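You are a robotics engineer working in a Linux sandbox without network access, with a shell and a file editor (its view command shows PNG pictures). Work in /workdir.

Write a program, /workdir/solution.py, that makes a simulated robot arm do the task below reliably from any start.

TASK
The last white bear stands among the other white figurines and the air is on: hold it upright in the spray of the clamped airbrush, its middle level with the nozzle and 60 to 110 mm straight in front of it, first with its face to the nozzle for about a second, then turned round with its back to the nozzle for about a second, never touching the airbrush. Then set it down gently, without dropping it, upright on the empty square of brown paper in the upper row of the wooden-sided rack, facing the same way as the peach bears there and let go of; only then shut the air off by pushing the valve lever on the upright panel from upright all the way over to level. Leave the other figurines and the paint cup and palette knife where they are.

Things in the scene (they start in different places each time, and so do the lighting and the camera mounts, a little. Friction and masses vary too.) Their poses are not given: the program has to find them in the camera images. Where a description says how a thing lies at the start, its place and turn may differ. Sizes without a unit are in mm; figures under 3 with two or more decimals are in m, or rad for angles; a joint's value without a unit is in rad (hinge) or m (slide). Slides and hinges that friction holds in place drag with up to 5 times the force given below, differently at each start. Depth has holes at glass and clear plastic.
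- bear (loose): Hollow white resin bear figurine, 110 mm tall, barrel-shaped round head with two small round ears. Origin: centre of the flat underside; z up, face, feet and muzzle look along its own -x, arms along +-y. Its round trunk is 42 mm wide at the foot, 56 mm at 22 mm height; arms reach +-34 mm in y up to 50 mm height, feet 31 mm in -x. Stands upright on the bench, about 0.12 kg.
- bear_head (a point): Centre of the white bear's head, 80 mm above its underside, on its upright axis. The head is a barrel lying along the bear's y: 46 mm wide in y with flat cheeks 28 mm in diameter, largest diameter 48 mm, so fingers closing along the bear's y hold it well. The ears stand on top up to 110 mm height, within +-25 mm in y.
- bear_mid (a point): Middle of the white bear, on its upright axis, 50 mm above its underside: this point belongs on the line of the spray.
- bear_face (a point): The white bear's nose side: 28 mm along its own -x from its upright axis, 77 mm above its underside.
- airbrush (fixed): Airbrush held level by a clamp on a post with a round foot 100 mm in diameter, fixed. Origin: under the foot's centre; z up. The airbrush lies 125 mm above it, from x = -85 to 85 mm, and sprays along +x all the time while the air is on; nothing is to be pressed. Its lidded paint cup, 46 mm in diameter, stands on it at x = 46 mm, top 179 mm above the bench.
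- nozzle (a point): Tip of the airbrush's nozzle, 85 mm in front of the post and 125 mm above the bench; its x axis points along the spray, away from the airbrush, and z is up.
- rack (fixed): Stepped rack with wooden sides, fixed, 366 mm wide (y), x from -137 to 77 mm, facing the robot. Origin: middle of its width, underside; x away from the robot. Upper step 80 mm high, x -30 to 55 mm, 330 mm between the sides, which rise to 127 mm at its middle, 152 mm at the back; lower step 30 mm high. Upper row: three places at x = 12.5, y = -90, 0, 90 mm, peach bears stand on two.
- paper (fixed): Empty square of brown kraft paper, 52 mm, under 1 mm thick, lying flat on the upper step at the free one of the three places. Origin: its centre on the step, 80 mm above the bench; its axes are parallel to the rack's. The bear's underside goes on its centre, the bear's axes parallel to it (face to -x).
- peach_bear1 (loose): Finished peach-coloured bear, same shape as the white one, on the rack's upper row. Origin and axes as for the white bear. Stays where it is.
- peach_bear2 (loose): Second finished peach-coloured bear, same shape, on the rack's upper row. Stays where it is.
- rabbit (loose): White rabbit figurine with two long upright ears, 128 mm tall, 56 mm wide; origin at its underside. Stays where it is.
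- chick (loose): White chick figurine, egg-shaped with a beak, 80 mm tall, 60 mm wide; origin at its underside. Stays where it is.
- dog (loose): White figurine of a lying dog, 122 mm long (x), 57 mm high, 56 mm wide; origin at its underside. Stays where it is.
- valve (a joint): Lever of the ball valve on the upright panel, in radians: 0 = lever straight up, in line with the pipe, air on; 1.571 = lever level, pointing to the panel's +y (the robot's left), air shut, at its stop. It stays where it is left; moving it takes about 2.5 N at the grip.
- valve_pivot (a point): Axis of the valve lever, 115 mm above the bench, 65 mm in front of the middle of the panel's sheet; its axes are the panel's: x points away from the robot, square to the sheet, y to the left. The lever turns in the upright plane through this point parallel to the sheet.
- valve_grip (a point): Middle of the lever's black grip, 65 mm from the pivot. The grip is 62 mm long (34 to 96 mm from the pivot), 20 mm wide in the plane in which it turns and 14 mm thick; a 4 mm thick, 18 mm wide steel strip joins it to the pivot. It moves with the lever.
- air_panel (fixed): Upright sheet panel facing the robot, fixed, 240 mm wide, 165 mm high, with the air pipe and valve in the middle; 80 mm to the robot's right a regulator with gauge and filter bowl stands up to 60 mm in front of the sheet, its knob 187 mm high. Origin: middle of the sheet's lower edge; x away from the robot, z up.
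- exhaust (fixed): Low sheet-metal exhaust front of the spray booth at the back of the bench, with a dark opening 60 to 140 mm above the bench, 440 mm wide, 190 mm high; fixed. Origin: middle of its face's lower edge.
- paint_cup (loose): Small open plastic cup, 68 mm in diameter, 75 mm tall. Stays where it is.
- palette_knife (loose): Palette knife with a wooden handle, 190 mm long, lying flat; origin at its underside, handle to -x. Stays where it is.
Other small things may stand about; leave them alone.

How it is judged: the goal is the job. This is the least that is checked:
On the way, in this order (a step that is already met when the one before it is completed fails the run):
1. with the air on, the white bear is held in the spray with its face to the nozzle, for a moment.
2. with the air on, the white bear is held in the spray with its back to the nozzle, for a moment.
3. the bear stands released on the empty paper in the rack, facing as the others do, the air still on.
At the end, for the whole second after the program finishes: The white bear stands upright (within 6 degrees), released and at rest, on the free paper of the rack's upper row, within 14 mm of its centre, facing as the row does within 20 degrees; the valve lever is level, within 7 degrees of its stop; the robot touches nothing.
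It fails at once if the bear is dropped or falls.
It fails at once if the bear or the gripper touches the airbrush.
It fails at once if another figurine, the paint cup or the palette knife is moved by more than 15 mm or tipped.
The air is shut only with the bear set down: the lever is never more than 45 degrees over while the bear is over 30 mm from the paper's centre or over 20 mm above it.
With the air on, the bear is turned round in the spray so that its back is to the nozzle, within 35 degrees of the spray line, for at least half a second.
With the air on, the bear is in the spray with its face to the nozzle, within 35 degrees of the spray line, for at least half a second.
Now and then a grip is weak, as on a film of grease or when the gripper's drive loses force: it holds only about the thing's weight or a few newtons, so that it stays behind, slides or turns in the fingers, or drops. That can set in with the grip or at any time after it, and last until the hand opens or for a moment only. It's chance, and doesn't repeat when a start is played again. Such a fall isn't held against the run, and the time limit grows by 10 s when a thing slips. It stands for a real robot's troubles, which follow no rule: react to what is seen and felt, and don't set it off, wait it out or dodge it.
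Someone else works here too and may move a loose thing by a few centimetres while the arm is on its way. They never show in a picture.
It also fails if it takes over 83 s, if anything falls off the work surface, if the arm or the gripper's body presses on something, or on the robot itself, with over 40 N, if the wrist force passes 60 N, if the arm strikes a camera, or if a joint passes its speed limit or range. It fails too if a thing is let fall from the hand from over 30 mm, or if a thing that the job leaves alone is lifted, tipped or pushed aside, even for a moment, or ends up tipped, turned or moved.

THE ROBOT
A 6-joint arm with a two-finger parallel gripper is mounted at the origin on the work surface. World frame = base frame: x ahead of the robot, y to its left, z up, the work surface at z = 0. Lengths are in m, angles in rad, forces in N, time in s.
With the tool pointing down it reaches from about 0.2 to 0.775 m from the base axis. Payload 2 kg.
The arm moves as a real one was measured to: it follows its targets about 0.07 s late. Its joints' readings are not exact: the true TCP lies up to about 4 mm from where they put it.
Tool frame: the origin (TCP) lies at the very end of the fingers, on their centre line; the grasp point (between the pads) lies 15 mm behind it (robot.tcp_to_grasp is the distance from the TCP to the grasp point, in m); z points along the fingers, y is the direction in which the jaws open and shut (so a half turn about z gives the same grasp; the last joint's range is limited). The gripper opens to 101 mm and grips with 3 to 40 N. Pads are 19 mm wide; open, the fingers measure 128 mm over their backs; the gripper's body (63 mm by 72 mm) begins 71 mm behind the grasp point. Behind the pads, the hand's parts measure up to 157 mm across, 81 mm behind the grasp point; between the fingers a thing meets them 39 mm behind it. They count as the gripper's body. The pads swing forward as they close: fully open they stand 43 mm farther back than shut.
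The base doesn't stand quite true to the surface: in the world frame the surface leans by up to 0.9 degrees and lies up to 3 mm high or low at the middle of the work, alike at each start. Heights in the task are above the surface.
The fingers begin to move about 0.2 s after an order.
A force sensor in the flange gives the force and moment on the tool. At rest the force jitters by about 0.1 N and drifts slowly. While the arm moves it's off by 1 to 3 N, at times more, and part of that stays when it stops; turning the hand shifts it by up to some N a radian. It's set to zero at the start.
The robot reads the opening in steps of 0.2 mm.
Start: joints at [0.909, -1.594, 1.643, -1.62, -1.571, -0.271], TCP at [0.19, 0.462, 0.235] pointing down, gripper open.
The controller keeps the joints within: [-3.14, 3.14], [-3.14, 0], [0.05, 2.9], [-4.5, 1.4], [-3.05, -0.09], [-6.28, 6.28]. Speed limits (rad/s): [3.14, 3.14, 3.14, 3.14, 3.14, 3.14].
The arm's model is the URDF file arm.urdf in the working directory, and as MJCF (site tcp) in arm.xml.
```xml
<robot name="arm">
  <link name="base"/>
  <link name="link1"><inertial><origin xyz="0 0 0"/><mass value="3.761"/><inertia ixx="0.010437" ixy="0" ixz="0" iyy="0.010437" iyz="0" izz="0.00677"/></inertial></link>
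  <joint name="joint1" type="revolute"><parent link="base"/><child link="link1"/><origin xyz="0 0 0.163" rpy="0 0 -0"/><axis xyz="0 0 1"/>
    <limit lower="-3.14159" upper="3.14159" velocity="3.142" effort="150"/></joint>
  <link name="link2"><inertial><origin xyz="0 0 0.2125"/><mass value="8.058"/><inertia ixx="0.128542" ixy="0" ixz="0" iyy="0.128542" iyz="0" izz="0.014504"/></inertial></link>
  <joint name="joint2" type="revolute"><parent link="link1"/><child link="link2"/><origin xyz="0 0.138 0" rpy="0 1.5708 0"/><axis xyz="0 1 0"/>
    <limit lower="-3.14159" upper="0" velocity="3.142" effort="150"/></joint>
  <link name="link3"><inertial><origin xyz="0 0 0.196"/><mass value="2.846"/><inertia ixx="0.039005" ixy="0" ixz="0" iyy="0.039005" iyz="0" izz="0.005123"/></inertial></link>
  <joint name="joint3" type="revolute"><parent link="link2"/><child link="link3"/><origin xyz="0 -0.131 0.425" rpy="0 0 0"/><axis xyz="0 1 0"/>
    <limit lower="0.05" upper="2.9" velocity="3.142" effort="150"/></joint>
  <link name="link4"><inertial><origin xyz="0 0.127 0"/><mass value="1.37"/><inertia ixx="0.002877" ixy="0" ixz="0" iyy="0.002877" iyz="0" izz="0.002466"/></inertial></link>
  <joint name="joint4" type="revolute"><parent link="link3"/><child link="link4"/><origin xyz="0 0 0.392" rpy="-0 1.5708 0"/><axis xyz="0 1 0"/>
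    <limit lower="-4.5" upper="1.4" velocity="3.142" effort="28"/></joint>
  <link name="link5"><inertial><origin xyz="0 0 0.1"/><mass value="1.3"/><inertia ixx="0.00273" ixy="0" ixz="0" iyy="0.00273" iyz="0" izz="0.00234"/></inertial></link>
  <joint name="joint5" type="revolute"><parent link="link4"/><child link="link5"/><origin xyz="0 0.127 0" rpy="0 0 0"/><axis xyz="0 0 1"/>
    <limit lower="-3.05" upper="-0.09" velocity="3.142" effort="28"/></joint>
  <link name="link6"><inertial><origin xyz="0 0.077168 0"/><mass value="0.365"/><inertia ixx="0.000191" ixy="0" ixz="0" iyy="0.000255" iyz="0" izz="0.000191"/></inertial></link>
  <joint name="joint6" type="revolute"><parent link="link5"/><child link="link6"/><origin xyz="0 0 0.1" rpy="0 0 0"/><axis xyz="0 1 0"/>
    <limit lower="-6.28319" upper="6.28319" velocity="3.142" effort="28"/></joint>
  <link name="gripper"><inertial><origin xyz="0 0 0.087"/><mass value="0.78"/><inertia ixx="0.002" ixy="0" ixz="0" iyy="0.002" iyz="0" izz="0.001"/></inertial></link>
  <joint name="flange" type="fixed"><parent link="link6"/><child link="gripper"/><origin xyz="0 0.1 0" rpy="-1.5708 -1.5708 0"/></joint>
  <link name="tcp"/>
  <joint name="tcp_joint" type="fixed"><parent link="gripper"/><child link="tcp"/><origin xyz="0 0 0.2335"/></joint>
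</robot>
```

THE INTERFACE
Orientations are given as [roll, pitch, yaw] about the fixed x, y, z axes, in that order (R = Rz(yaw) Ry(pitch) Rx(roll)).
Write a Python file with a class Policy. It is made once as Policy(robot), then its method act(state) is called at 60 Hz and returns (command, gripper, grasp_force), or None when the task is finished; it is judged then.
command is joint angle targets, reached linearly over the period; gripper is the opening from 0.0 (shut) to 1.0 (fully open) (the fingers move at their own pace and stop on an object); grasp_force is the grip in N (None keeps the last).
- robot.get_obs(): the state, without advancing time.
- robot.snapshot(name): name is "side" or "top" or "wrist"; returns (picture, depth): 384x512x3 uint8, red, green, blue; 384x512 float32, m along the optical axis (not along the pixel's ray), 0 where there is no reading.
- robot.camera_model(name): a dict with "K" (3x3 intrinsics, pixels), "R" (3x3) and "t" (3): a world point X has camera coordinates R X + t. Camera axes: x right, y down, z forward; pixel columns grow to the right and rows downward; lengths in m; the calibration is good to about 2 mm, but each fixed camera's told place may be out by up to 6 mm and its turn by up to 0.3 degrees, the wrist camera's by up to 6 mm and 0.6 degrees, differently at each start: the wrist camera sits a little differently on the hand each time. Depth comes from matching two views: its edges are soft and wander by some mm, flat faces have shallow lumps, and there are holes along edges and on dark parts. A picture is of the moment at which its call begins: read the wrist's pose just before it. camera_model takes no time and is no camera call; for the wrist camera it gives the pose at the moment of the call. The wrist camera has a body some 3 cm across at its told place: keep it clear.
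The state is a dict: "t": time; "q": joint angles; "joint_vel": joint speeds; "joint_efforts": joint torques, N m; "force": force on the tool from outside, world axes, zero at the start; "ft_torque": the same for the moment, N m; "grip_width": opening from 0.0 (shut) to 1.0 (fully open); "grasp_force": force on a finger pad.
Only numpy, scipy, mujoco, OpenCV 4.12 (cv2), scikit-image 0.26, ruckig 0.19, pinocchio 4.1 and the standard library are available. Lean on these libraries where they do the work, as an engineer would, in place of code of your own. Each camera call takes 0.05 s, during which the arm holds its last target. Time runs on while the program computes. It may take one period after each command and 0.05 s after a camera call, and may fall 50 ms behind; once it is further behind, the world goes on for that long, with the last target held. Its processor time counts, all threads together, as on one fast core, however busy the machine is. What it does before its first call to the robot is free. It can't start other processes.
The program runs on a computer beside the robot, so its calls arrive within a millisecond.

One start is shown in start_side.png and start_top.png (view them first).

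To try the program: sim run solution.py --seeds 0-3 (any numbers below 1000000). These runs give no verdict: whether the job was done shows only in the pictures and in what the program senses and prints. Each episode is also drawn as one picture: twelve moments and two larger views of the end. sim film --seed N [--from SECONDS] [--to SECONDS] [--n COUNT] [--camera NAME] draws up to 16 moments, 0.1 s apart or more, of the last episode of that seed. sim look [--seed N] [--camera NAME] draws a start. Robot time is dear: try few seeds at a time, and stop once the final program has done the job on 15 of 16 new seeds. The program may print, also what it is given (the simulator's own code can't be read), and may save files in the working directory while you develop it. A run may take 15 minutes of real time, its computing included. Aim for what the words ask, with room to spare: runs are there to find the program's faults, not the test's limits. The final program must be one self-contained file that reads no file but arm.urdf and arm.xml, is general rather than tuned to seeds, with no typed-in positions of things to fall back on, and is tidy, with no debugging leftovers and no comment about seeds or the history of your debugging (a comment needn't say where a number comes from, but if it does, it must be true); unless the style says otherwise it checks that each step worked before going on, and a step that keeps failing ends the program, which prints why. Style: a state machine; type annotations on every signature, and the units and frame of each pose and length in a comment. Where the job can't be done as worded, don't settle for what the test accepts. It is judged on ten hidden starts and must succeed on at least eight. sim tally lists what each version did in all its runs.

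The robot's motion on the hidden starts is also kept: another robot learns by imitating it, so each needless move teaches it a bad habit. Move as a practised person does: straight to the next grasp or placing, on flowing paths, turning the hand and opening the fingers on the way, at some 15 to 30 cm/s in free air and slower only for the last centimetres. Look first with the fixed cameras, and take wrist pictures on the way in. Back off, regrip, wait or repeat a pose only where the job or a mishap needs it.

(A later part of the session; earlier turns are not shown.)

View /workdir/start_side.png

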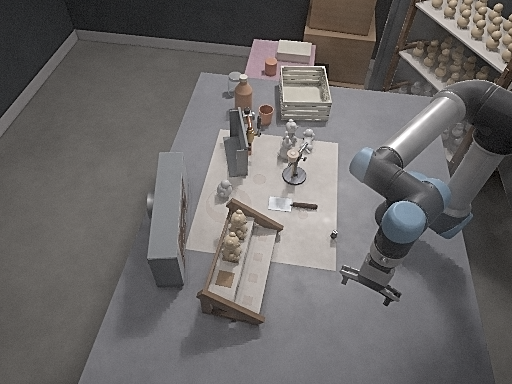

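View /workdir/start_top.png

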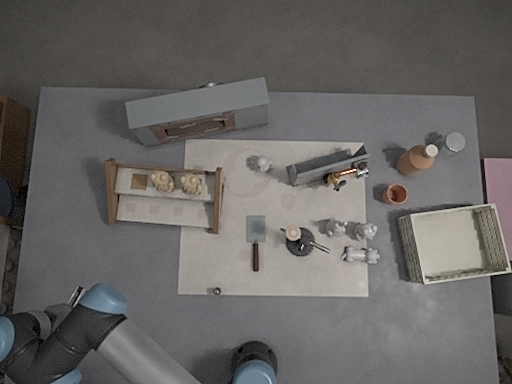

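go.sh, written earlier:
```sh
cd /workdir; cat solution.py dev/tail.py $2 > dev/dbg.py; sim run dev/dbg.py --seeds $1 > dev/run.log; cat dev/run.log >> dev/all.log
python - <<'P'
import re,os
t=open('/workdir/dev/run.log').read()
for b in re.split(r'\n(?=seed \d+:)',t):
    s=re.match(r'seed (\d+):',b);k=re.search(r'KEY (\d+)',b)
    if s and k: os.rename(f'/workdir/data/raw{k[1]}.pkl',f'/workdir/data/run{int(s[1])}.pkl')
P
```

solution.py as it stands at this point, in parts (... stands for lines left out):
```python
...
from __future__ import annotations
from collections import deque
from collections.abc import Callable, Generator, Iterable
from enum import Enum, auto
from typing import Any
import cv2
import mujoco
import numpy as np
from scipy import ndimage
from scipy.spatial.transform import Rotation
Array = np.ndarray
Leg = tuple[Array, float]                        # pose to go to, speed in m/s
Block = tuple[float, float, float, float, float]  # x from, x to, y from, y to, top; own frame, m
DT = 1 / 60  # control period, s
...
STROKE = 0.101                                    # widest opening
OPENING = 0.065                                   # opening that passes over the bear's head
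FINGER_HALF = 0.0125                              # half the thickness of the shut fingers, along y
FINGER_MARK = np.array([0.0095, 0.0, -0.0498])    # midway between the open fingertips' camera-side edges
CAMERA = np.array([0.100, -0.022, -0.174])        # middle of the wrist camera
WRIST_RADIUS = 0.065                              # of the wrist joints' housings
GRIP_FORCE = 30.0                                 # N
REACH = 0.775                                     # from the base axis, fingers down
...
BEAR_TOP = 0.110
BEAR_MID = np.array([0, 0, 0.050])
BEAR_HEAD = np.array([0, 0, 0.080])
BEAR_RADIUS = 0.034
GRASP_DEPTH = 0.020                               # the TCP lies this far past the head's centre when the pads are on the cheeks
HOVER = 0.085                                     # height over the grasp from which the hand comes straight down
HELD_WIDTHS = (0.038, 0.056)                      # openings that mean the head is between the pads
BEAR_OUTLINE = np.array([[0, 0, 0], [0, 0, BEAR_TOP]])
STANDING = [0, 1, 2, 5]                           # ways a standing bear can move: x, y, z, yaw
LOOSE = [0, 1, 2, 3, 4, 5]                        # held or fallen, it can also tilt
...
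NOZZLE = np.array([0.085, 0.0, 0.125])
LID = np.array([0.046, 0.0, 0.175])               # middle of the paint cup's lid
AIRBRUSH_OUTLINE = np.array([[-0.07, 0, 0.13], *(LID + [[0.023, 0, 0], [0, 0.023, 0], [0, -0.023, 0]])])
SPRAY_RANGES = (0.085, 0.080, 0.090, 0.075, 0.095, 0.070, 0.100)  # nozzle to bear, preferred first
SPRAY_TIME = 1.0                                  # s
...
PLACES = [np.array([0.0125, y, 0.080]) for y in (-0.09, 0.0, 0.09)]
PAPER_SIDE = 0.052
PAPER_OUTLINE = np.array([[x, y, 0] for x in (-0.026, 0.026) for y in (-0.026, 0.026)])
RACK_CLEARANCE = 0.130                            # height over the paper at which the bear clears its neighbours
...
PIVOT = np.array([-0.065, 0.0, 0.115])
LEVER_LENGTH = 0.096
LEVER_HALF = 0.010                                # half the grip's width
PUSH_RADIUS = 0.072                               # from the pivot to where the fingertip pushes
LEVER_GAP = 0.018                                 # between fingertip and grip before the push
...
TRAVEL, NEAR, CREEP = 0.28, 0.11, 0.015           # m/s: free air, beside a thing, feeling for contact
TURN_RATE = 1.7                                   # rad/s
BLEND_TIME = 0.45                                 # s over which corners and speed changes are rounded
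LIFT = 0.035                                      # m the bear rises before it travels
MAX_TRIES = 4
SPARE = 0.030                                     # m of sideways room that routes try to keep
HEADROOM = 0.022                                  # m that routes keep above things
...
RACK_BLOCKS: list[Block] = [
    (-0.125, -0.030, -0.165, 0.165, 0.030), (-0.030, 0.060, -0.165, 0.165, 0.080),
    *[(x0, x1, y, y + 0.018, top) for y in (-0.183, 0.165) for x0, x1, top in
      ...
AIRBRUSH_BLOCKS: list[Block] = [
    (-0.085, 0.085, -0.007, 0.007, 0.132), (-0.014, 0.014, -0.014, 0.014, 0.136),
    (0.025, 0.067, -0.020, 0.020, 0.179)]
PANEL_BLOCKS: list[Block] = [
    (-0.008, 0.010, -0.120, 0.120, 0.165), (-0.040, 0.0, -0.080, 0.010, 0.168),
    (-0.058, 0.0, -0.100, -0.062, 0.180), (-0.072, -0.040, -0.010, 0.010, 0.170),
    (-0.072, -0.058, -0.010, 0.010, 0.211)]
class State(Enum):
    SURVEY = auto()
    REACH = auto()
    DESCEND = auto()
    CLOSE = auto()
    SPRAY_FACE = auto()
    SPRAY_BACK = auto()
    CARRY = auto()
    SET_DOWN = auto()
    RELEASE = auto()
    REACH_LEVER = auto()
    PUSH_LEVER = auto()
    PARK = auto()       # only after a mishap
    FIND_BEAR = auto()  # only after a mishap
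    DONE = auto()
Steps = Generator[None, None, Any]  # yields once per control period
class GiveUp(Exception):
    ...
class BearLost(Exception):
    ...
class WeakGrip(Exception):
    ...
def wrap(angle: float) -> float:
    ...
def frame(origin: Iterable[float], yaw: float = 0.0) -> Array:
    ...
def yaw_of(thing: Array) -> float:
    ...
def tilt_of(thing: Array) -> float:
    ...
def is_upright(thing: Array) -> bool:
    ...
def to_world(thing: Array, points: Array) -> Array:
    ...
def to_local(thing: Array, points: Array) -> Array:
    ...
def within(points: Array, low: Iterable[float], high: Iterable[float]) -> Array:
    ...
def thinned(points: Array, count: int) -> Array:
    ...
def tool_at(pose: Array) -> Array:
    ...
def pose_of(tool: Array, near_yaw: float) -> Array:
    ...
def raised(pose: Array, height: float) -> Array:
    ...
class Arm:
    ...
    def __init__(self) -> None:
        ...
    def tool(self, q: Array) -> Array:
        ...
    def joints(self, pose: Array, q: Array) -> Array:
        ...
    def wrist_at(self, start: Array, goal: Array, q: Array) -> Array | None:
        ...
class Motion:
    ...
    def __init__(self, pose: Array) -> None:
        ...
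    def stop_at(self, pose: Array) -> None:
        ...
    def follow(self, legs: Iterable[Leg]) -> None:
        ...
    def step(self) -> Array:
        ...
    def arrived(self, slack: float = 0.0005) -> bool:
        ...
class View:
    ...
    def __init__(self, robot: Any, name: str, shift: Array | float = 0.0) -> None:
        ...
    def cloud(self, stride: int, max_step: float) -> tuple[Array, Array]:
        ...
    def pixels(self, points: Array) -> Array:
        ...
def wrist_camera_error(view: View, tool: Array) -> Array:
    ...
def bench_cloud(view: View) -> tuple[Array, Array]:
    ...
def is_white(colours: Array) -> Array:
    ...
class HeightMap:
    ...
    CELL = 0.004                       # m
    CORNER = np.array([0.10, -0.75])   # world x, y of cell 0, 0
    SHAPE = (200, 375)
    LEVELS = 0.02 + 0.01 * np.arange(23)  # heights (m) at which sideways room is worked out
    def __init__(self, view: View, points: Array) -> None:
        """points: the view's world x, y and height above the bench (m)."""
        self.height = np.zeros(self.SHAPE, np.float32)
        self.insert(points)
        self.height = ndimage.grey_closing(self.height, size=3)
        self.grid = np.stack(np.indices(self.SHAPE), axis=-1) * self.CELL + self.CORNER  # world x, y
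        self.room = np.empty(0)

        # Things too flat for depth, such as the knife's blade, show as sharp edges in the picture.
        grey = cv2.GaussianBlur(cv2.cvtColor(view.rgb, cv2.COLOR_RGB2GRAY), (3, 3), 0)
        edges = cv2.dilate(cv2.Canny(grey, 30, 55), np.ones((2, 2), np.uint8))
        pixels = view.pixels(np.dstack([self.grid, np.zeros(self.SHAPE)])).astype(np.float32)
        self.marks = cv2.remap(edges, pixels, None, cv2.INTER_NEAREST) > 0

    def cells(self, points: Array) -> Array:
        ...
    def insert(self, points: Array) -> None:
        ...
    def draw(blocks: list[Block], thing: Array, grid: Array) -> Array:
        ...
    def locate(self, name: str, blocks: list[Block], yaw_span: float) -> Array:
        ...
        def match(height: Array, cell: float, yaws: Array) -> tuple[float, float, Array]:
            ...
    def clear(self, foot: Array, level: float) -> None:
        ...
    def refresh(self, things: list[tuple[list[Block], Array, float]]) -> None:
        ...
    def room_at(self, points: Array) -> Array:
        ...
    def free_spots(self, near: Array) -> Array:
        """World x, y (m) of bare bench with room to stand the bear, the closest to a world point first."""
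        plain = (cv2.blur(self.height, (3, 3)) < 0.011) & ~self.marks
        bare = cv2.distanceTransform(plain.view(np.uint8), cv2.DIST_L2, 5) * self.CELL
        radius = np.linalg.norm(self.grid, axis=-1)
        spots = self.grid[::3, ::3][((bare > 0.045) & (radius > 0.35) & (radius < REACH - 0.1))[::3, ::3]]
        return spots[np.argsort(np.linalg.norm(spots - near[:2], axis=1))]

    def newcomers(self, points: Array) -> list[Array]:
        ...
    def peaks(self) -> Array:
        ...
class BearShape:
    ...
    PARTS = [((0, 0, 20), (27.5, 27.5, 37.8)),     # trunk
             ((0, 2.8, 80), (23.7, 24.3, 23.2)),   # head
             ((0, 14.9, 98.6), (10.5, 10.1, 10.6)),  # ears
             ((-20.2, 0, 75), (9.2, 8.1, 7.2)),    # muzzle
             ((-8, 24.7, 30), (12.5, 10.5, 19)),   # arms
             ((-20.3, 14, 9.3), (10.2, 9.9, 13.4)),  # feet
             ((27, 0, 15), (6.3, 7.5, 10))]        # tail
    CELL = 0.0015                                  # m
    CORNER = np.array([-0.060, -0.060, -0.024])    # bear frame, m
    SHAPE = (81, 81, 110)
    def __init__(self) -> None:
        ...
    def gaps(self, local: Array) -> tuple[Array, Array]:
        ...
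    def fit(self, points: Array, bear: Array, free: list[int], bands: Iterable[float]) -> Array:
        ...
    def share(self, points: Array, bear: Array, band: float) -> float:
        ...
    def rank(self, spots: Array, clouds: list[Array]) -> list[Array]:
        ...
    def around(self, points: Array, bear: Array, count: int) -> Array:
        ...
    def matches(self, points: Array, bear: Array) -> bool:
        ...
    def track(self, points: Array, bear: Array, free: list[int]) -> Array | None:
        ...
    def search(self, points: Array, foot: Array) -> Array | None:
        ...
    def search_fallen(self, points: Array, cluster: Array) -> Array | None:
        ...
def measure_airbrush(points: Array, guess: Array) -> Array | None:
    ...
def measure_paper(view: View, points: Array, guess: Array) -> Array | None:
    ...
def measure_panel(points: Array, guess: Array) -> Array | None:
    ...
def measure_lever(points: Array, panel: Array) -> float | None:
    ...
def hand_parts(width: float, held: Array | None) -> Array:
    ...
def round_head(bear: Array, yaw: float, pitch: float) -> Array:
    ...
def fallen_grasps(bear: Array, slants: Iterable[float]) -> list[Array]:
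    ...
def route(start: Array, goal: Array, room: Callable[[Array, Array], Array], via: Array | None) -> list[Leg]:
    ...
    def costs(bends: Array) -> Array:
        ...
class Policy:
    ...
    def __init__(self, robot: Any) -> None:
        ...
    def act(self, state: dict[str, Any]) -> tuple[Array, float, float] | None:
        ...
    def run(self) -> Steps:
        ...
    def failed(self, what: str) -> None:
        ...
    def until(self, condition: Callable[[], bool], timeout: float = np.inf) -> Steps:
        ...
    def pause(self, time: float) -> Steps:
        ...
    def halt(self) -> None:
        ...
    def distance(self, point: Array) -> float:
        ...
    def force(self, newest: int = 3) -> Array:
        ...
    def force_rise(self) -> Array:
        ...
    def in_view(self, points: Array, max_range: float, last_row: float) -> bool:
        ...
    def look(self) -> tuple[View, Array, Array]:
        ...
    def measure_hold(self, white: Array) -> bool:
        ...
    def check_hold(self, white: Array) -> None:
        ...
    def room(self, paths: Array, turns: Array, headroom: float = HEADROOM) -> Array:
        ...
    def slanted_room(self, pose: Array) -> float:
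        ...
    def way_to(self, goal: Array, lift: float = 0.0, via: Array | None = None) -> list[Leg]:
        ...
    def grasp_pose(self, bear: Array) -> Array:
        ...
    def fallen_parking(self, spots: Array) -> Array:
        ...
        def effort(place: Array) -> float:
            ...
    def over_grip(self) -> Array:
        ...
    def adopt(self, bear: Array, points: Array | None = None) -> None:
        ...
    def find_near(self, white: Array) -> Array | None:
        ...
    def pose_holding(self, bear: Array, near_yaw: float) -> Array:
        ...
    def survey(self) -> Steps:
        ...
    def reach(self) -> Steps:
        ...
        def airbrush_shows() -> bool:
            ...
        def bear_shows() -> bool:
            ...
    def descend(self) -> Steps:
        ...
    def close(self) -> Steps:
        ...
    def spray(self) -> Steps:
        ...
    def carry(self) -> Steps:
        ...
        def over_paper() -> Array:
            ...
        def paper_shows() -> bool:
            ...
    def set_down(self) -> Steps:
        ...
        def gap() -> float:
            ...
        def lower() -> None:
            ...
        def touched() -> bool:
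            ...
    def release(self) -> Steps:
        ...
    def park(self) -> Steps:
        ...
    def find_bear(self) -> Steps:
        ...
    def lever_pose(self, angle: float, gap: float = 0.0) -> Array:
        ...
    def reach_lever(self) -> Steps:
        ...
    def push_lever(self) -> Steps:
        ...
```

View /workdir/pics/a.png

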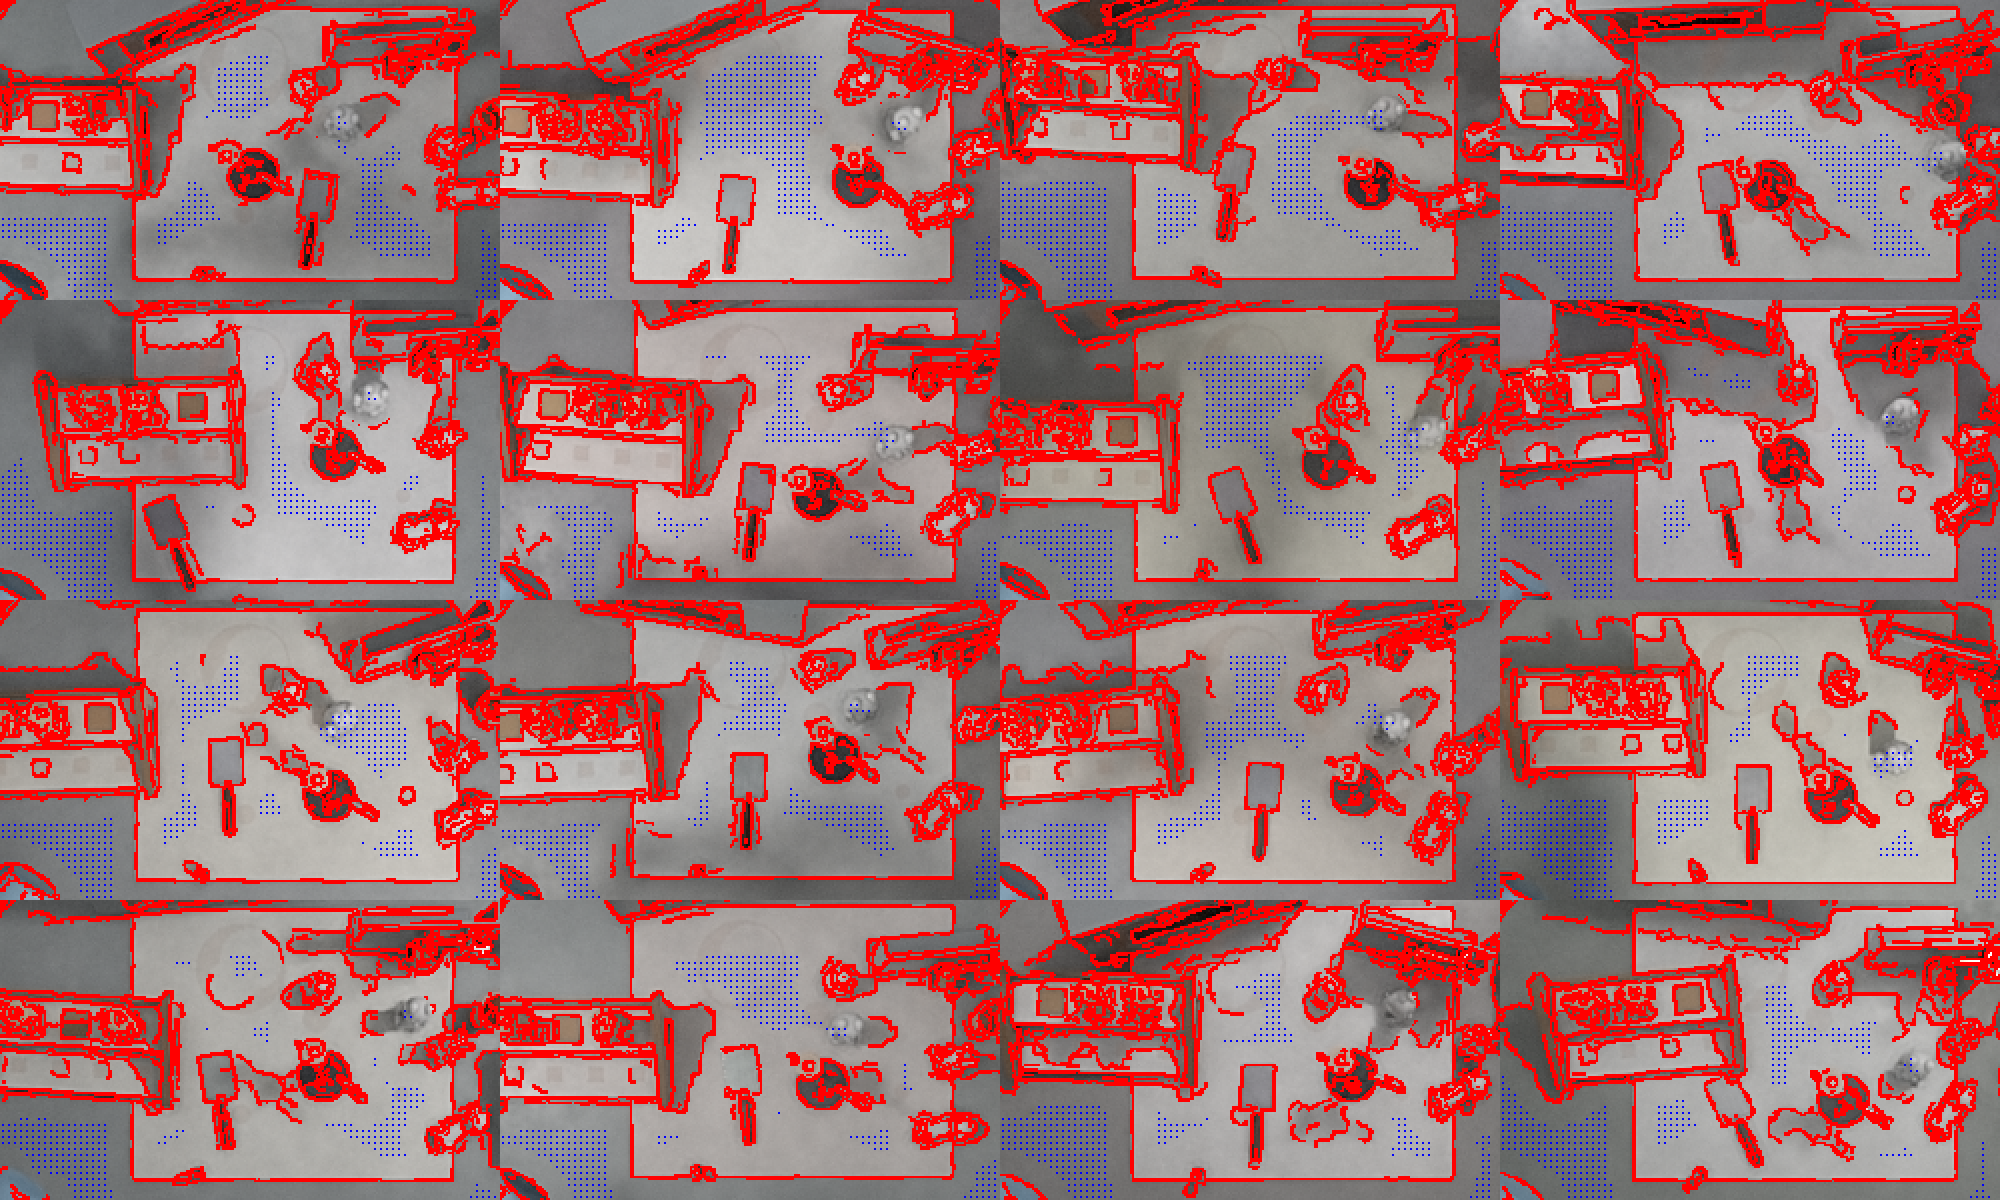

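```bash
cd /workdir; python - <<'E'
exec(open('dev/ed.py').read())
cut("        plain = (cv2.blur","        radius = np.linalg.norm(self.grid",'''        bare = ndimage.distance_transform_edt(cv2.blur(self.height, (3, 3)) < 0.011) * self.CELL > 0.055
        bare &= ndimage.distance_transform_edt(~self.marks) * self.CELL > 0.03
''')
rep("((bare > 0.045) & (radius","(bare & (radius")
rep("cv2.Canny(grey, 30, 55)","cv2.Canny(grey, 45, 75)")
done()
E
bash dev/go.sh 9,11,13 dev/drop.py; grep -v -e 'match False' dev/run.log | awk '!(/match True/ && p){print} {p=/match True/}'
```

```text
seed 9: ran (8.82 s, 0.36 s of it while the program computed)
  peaks (forces smoothed over 0.04 s; joint_speed as a share of its limit): {'wrist_N': 4.87, 'joint_speed': 0.51}; upsets: ['bear was moved 22 mm at 3.5 s']
  printed:
    0.0 SURVEY w 100.9 f 0.0 held None
        route len 0.81 direct 0.75 zmax 0.281 room [99 99 99 99 99 99 99 99 99 27] goal [3.14 0.  ] ms 55
    0.41 REACH w 100.9 f 0.0 held None
        measure_airbrush [ 455.7 -137.2    7.8   50.2    0. ] guess [ 464.  -138.     0.    48.6    0. ]
        match True [ 553.1 -185.2    8.    27.     0. ] 695 0.95
        route len 0.07 direct 0.06 zmax 0.206 room [14 34 17 22 25 25 27 27 27 27] goal [3.61 0.  ] ms 26
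    3.14 DESCEND w 94.8 f 0.0 held None
        match True [ 535.5 -195.4    8.5   26.1    0. ] 934 0.97
    3.9 s: the bear is no longer where it was.
        match True [ 535.5 -195.4    8.5   26.1    0. ] 934 0.97
    4.99 CLOSE w 65.0 f 0.0 held None
        match True [ 535.8 -195.9    8.3   25.9    0.8] 908 0.97
        route len 0.27 direct 0.20 zmax 0.195 room [21 25 31 25 35 30 30 26 32 36] goal [4.02 0.  ] ms 24
    5.42 SPRAY_FACE w 45.4 f 31.5 held [ 0.1  0.2 60.2]
    INJECT ('SPRAY_FACE', 0.75, 'drop') 6.1917
    6.4 s: the grip is weak.
        route len 0.09 direct 0.09 zmax 0.185 room [30 25 28 28 31 31 29 29 29 31] goal [3.95 0.  ] ms 18
    6.41 PARK w 46.7 f 0.0 held [ 0.1  0.2 60.2]
    6.7 s: the bear slipped out of the fingers.
    6.66 FIND_BEAR w 36.6 f 0.0 held None
        match True [407.  -15.8  25.4 158.   82.9] 597 0.86
    Giving up: the fallen bear lies where the hand cannot get at it.
    KEY 003570
seed 11: ran (12.97 s, 0.24 s of it while the program computed)
  peaks (forces smoothed over 0.04 s; joint_speed as a share of its limit): {'wrist_N': 5.03, 'joint_speed': 0.54}
  printed:
    0.0 SURVEY w 100.9 f 0.0 held None
        route len 0.79 direct 0.77 zmax 0.270 room [99 99 99 99 99 99 99 99 99 25] goal [3.14 0.  ] ms 29
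    0.31 REACH w 100.9 f 0.0 held None
        measure_airbrush [ 388.8 -128.6    6.7   52.8    0. ] guess [ 384.  -134.     0.    53.8    0. ]
        match True [ 468.6 -249.6    6.7  -17.3    0. ] 889 0.96
        route len 0.08 direct 0.08 zmax 0.192 room [ 8 14 19 28 37 48 59 68 79 77] goal [2.84 0.  ] ms 19
    2.94 DESCEND w 90.2 f 0.0 held None
        match True [ 470.6 -249.5    8.3  -15.4    0. ] 874 0.97
    4.24 CLOSE w 65.0 f 0.0 held None
        match True [ 471.1 -249.2    8.6  -14.9    0.4] 866 0.98
        route len 0.27 direct 0.26 zmax 0.142 room [70 67 48 34 28 30 26 27 28 36] goal [4.06 0.  ] ms 24
    4.67 SPRAY_FACE w 45.4 f 31.6 held [ 0.2  0.1 60.2]
        match True [493.    4.9  82.   52.9   0.4] 839 0.98
    7.08 SPRAY_BACK w 45.4 f 31.2 held [ 0.2  0.1 60.2]
        match True [ 491.6    5.9   82.  -125.7    0.4] 848 0.98
        route len 0.45 direct 0.42 zmax 0.297 room [43 38 26 53 27 40 99 99 99 99] goal [3.17 0.  ] ms 29
    10.11 CARRY w 45.4 f 31.2 held [ 0.2  0.1 60.2]
    INJECT ('CARRY', 0.3, 'drop') 10.425
    10.6 s: the grip is weak.
        route len 0.15 direct 0.14 zmax 0.229 room [72 64 32 36 42 27 30 26 30 30] goal [1.59 0.  ] ms 20
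    10.64 PARK w 46.7 f 0.0 held [ 0.2  0.1 60.2]
    10.9 s: the bear slipped out of the fingers.
    10.89 FIND_BEAR w 36.6 f 0.0 held None
        match True [420.6  43.2  36.9 174.4  94.6] 830 0.84
    Giving up: the fallen bear lies where the hand cannot get at it.
    KEY 899794
seed 13: ran (24.17 s, 0.2 s of it while the program computed)
  peaks (forces smoothed over 0.04 s; joint_speed as a share of its limit): {'wrist_N': 10.51, 'joint_speed': 0.55}; upsets: ['bear was moved 32 mm at 2.9 s']
  printed:
    0.0 SURVEY w 100.9 f 0.0 held None
        route len 0.77 direct 0.71 zmax 0.302 room [99 99 99 99 99 99 99 99 99 36] goal [3.14 0.  ] ms 22
    0.31 REACH w 100.9 f 0.0 held None
        measure_airbrush [ 400.9 -114.9    7.1   54.9    0. ] guess [ 412.  -114.     0.    57.2    0. ]
        match True [ 508.2 -160.9    7.1   -2.4    0. ] 696 0.94
        route len 0.09 direct 0.08 zmax 0.210 room [22 31 36 41 22 26 31 37 42 50] goal [3.1 0. ] ms 24
    2.84 DESCEND w 86.9 f 0.0 held None
    3.6 s: the bear is no longer where it was.
        match True [ 493.  -187.2    8.5   -2.7    0. ] 931 0.97
    4.76 CLOSE w 65.0 f 0.0 held None
        match True [ 493.7 -187.5    8.2   -2.5    0.4] 897 0.98
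        route len 0.23 direct 0.22 zmax 0.142 room [44 33 30 26 26 27 27 25 28 37] goal [4.1 0. ] ms 15
    5.19 SPRAY_FACE w 45.4 f 31.5 held [ 0.2  0.2 60.3]
        match True [500.3  22.2  81.7  54.3   0.3] 891 0.98
    7.44 SPRAY_BACK w 45.4 f 31.1 held [ 0.2  0.2 60.3]
    INJECT ('SPRAY_BACK', 0.8, 'weak') 8.2583
    8.3 s: the grip is weak.
        route len 0.05 direct 0.05 zmax 0.142 room [34 38 40 42 42 45 45 47 40 40] goal [2.77 0.  ] ms 19
    8.28 PARK w 47.0 f 0.0 held [ 0.2  0.2 60.3]
    8.44 SET_DOWN w 46.1 f 5.6 held [ 0.2  0.2 60.3]
        match True [502.6  24.8  76.1 -16.1   0.3] 890 0.98
    9.68 RELEASE w 46.1 f 2.4 held None
        match True [520.3  30.    6.4 -21.4   0. ] 936 0.98
    10.19 CLOSE w 65.0 f 0.0 held None
        match True [520.4  29.7   6.3 -21.6   0.5] 914 0.98
        route len 0.05 direct 0.05 zmax 0.142 room [43 38 37 51 50 50 50 48 48 45] goal [0.96 0.  ] ms 36
    10.62 SPRAY_BACK w 45.4 f 31.2 held [ 0.3 -0.  60.3]
        match True [ 499.7   24.1   80.1 -123.7    0.3] 885 0.98
        route len 0.41 direct 0.37 zmax 0.298 room [45 77 55 86 50 24 99 99 99 47] goal [3.11 0.  ] ms 23
    13.11 CARRY w 45.4 f 30.6 held [ 0.3 -0.  60.3]
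        measure_paper [504.9 367.5  85.7  -1.7   0. ] guess [516.5 369.6  80.   -1.7   0. ]
        route len 0.04 direct 0.04 zmax 0.286 room [39 39 42 46 51 55 55 30 34 39] goal [3.11 0.  ] ms 21
    14.78 SET_DOWN w 45.4 f 30.6 held [ 0.3 -0.  60.3]
        match True [505.1 367.5 152.7  -1.7   0.4] 892 0.98
    16.41 RELEASE w 45.4 f 31.6 held None
        match True [505.6 367.8  84.4  -2.1   0. ] 866 0.97
        route len 0.75 direct 0.75 zmax 0.264 room [99 99 99 99 99 99 99 99 99 99] goal [3.26 0.  ] ms 22
    17.21 REACH_LEVER w 65.0 f 0.0 held None
        measure_panel [ 624.1 -317.7    7.2    4.7    0. ] guess [ 636.  -330.     7.1    6.9    0. ]
        route len 0.11 direct 0.11 zmax 0.259 room [99 99 99 99 99 99 99 99 99 99] goal [3.22 0.  ] ms 15
    19.89 PUSH_LEVER w -0.0 f 0.0 held None
        measure_lever 1.5456806779555186 guess [ 624.1 -317.7    7.2    4.7    0. ]
    Done: the bear is sprayed and racked, and the air is off.
    22.76 DONE w -0.0 f 0.0 held None
    KEY 540968
seed 9 drawn, picture: /workdir/pics/film_43_9.png
seed 11 drawn, picture: /workdir/pics/film_43_11.png
seed 13 drawn, picture: /workdir/pics/film_43_13.png
3 run
```

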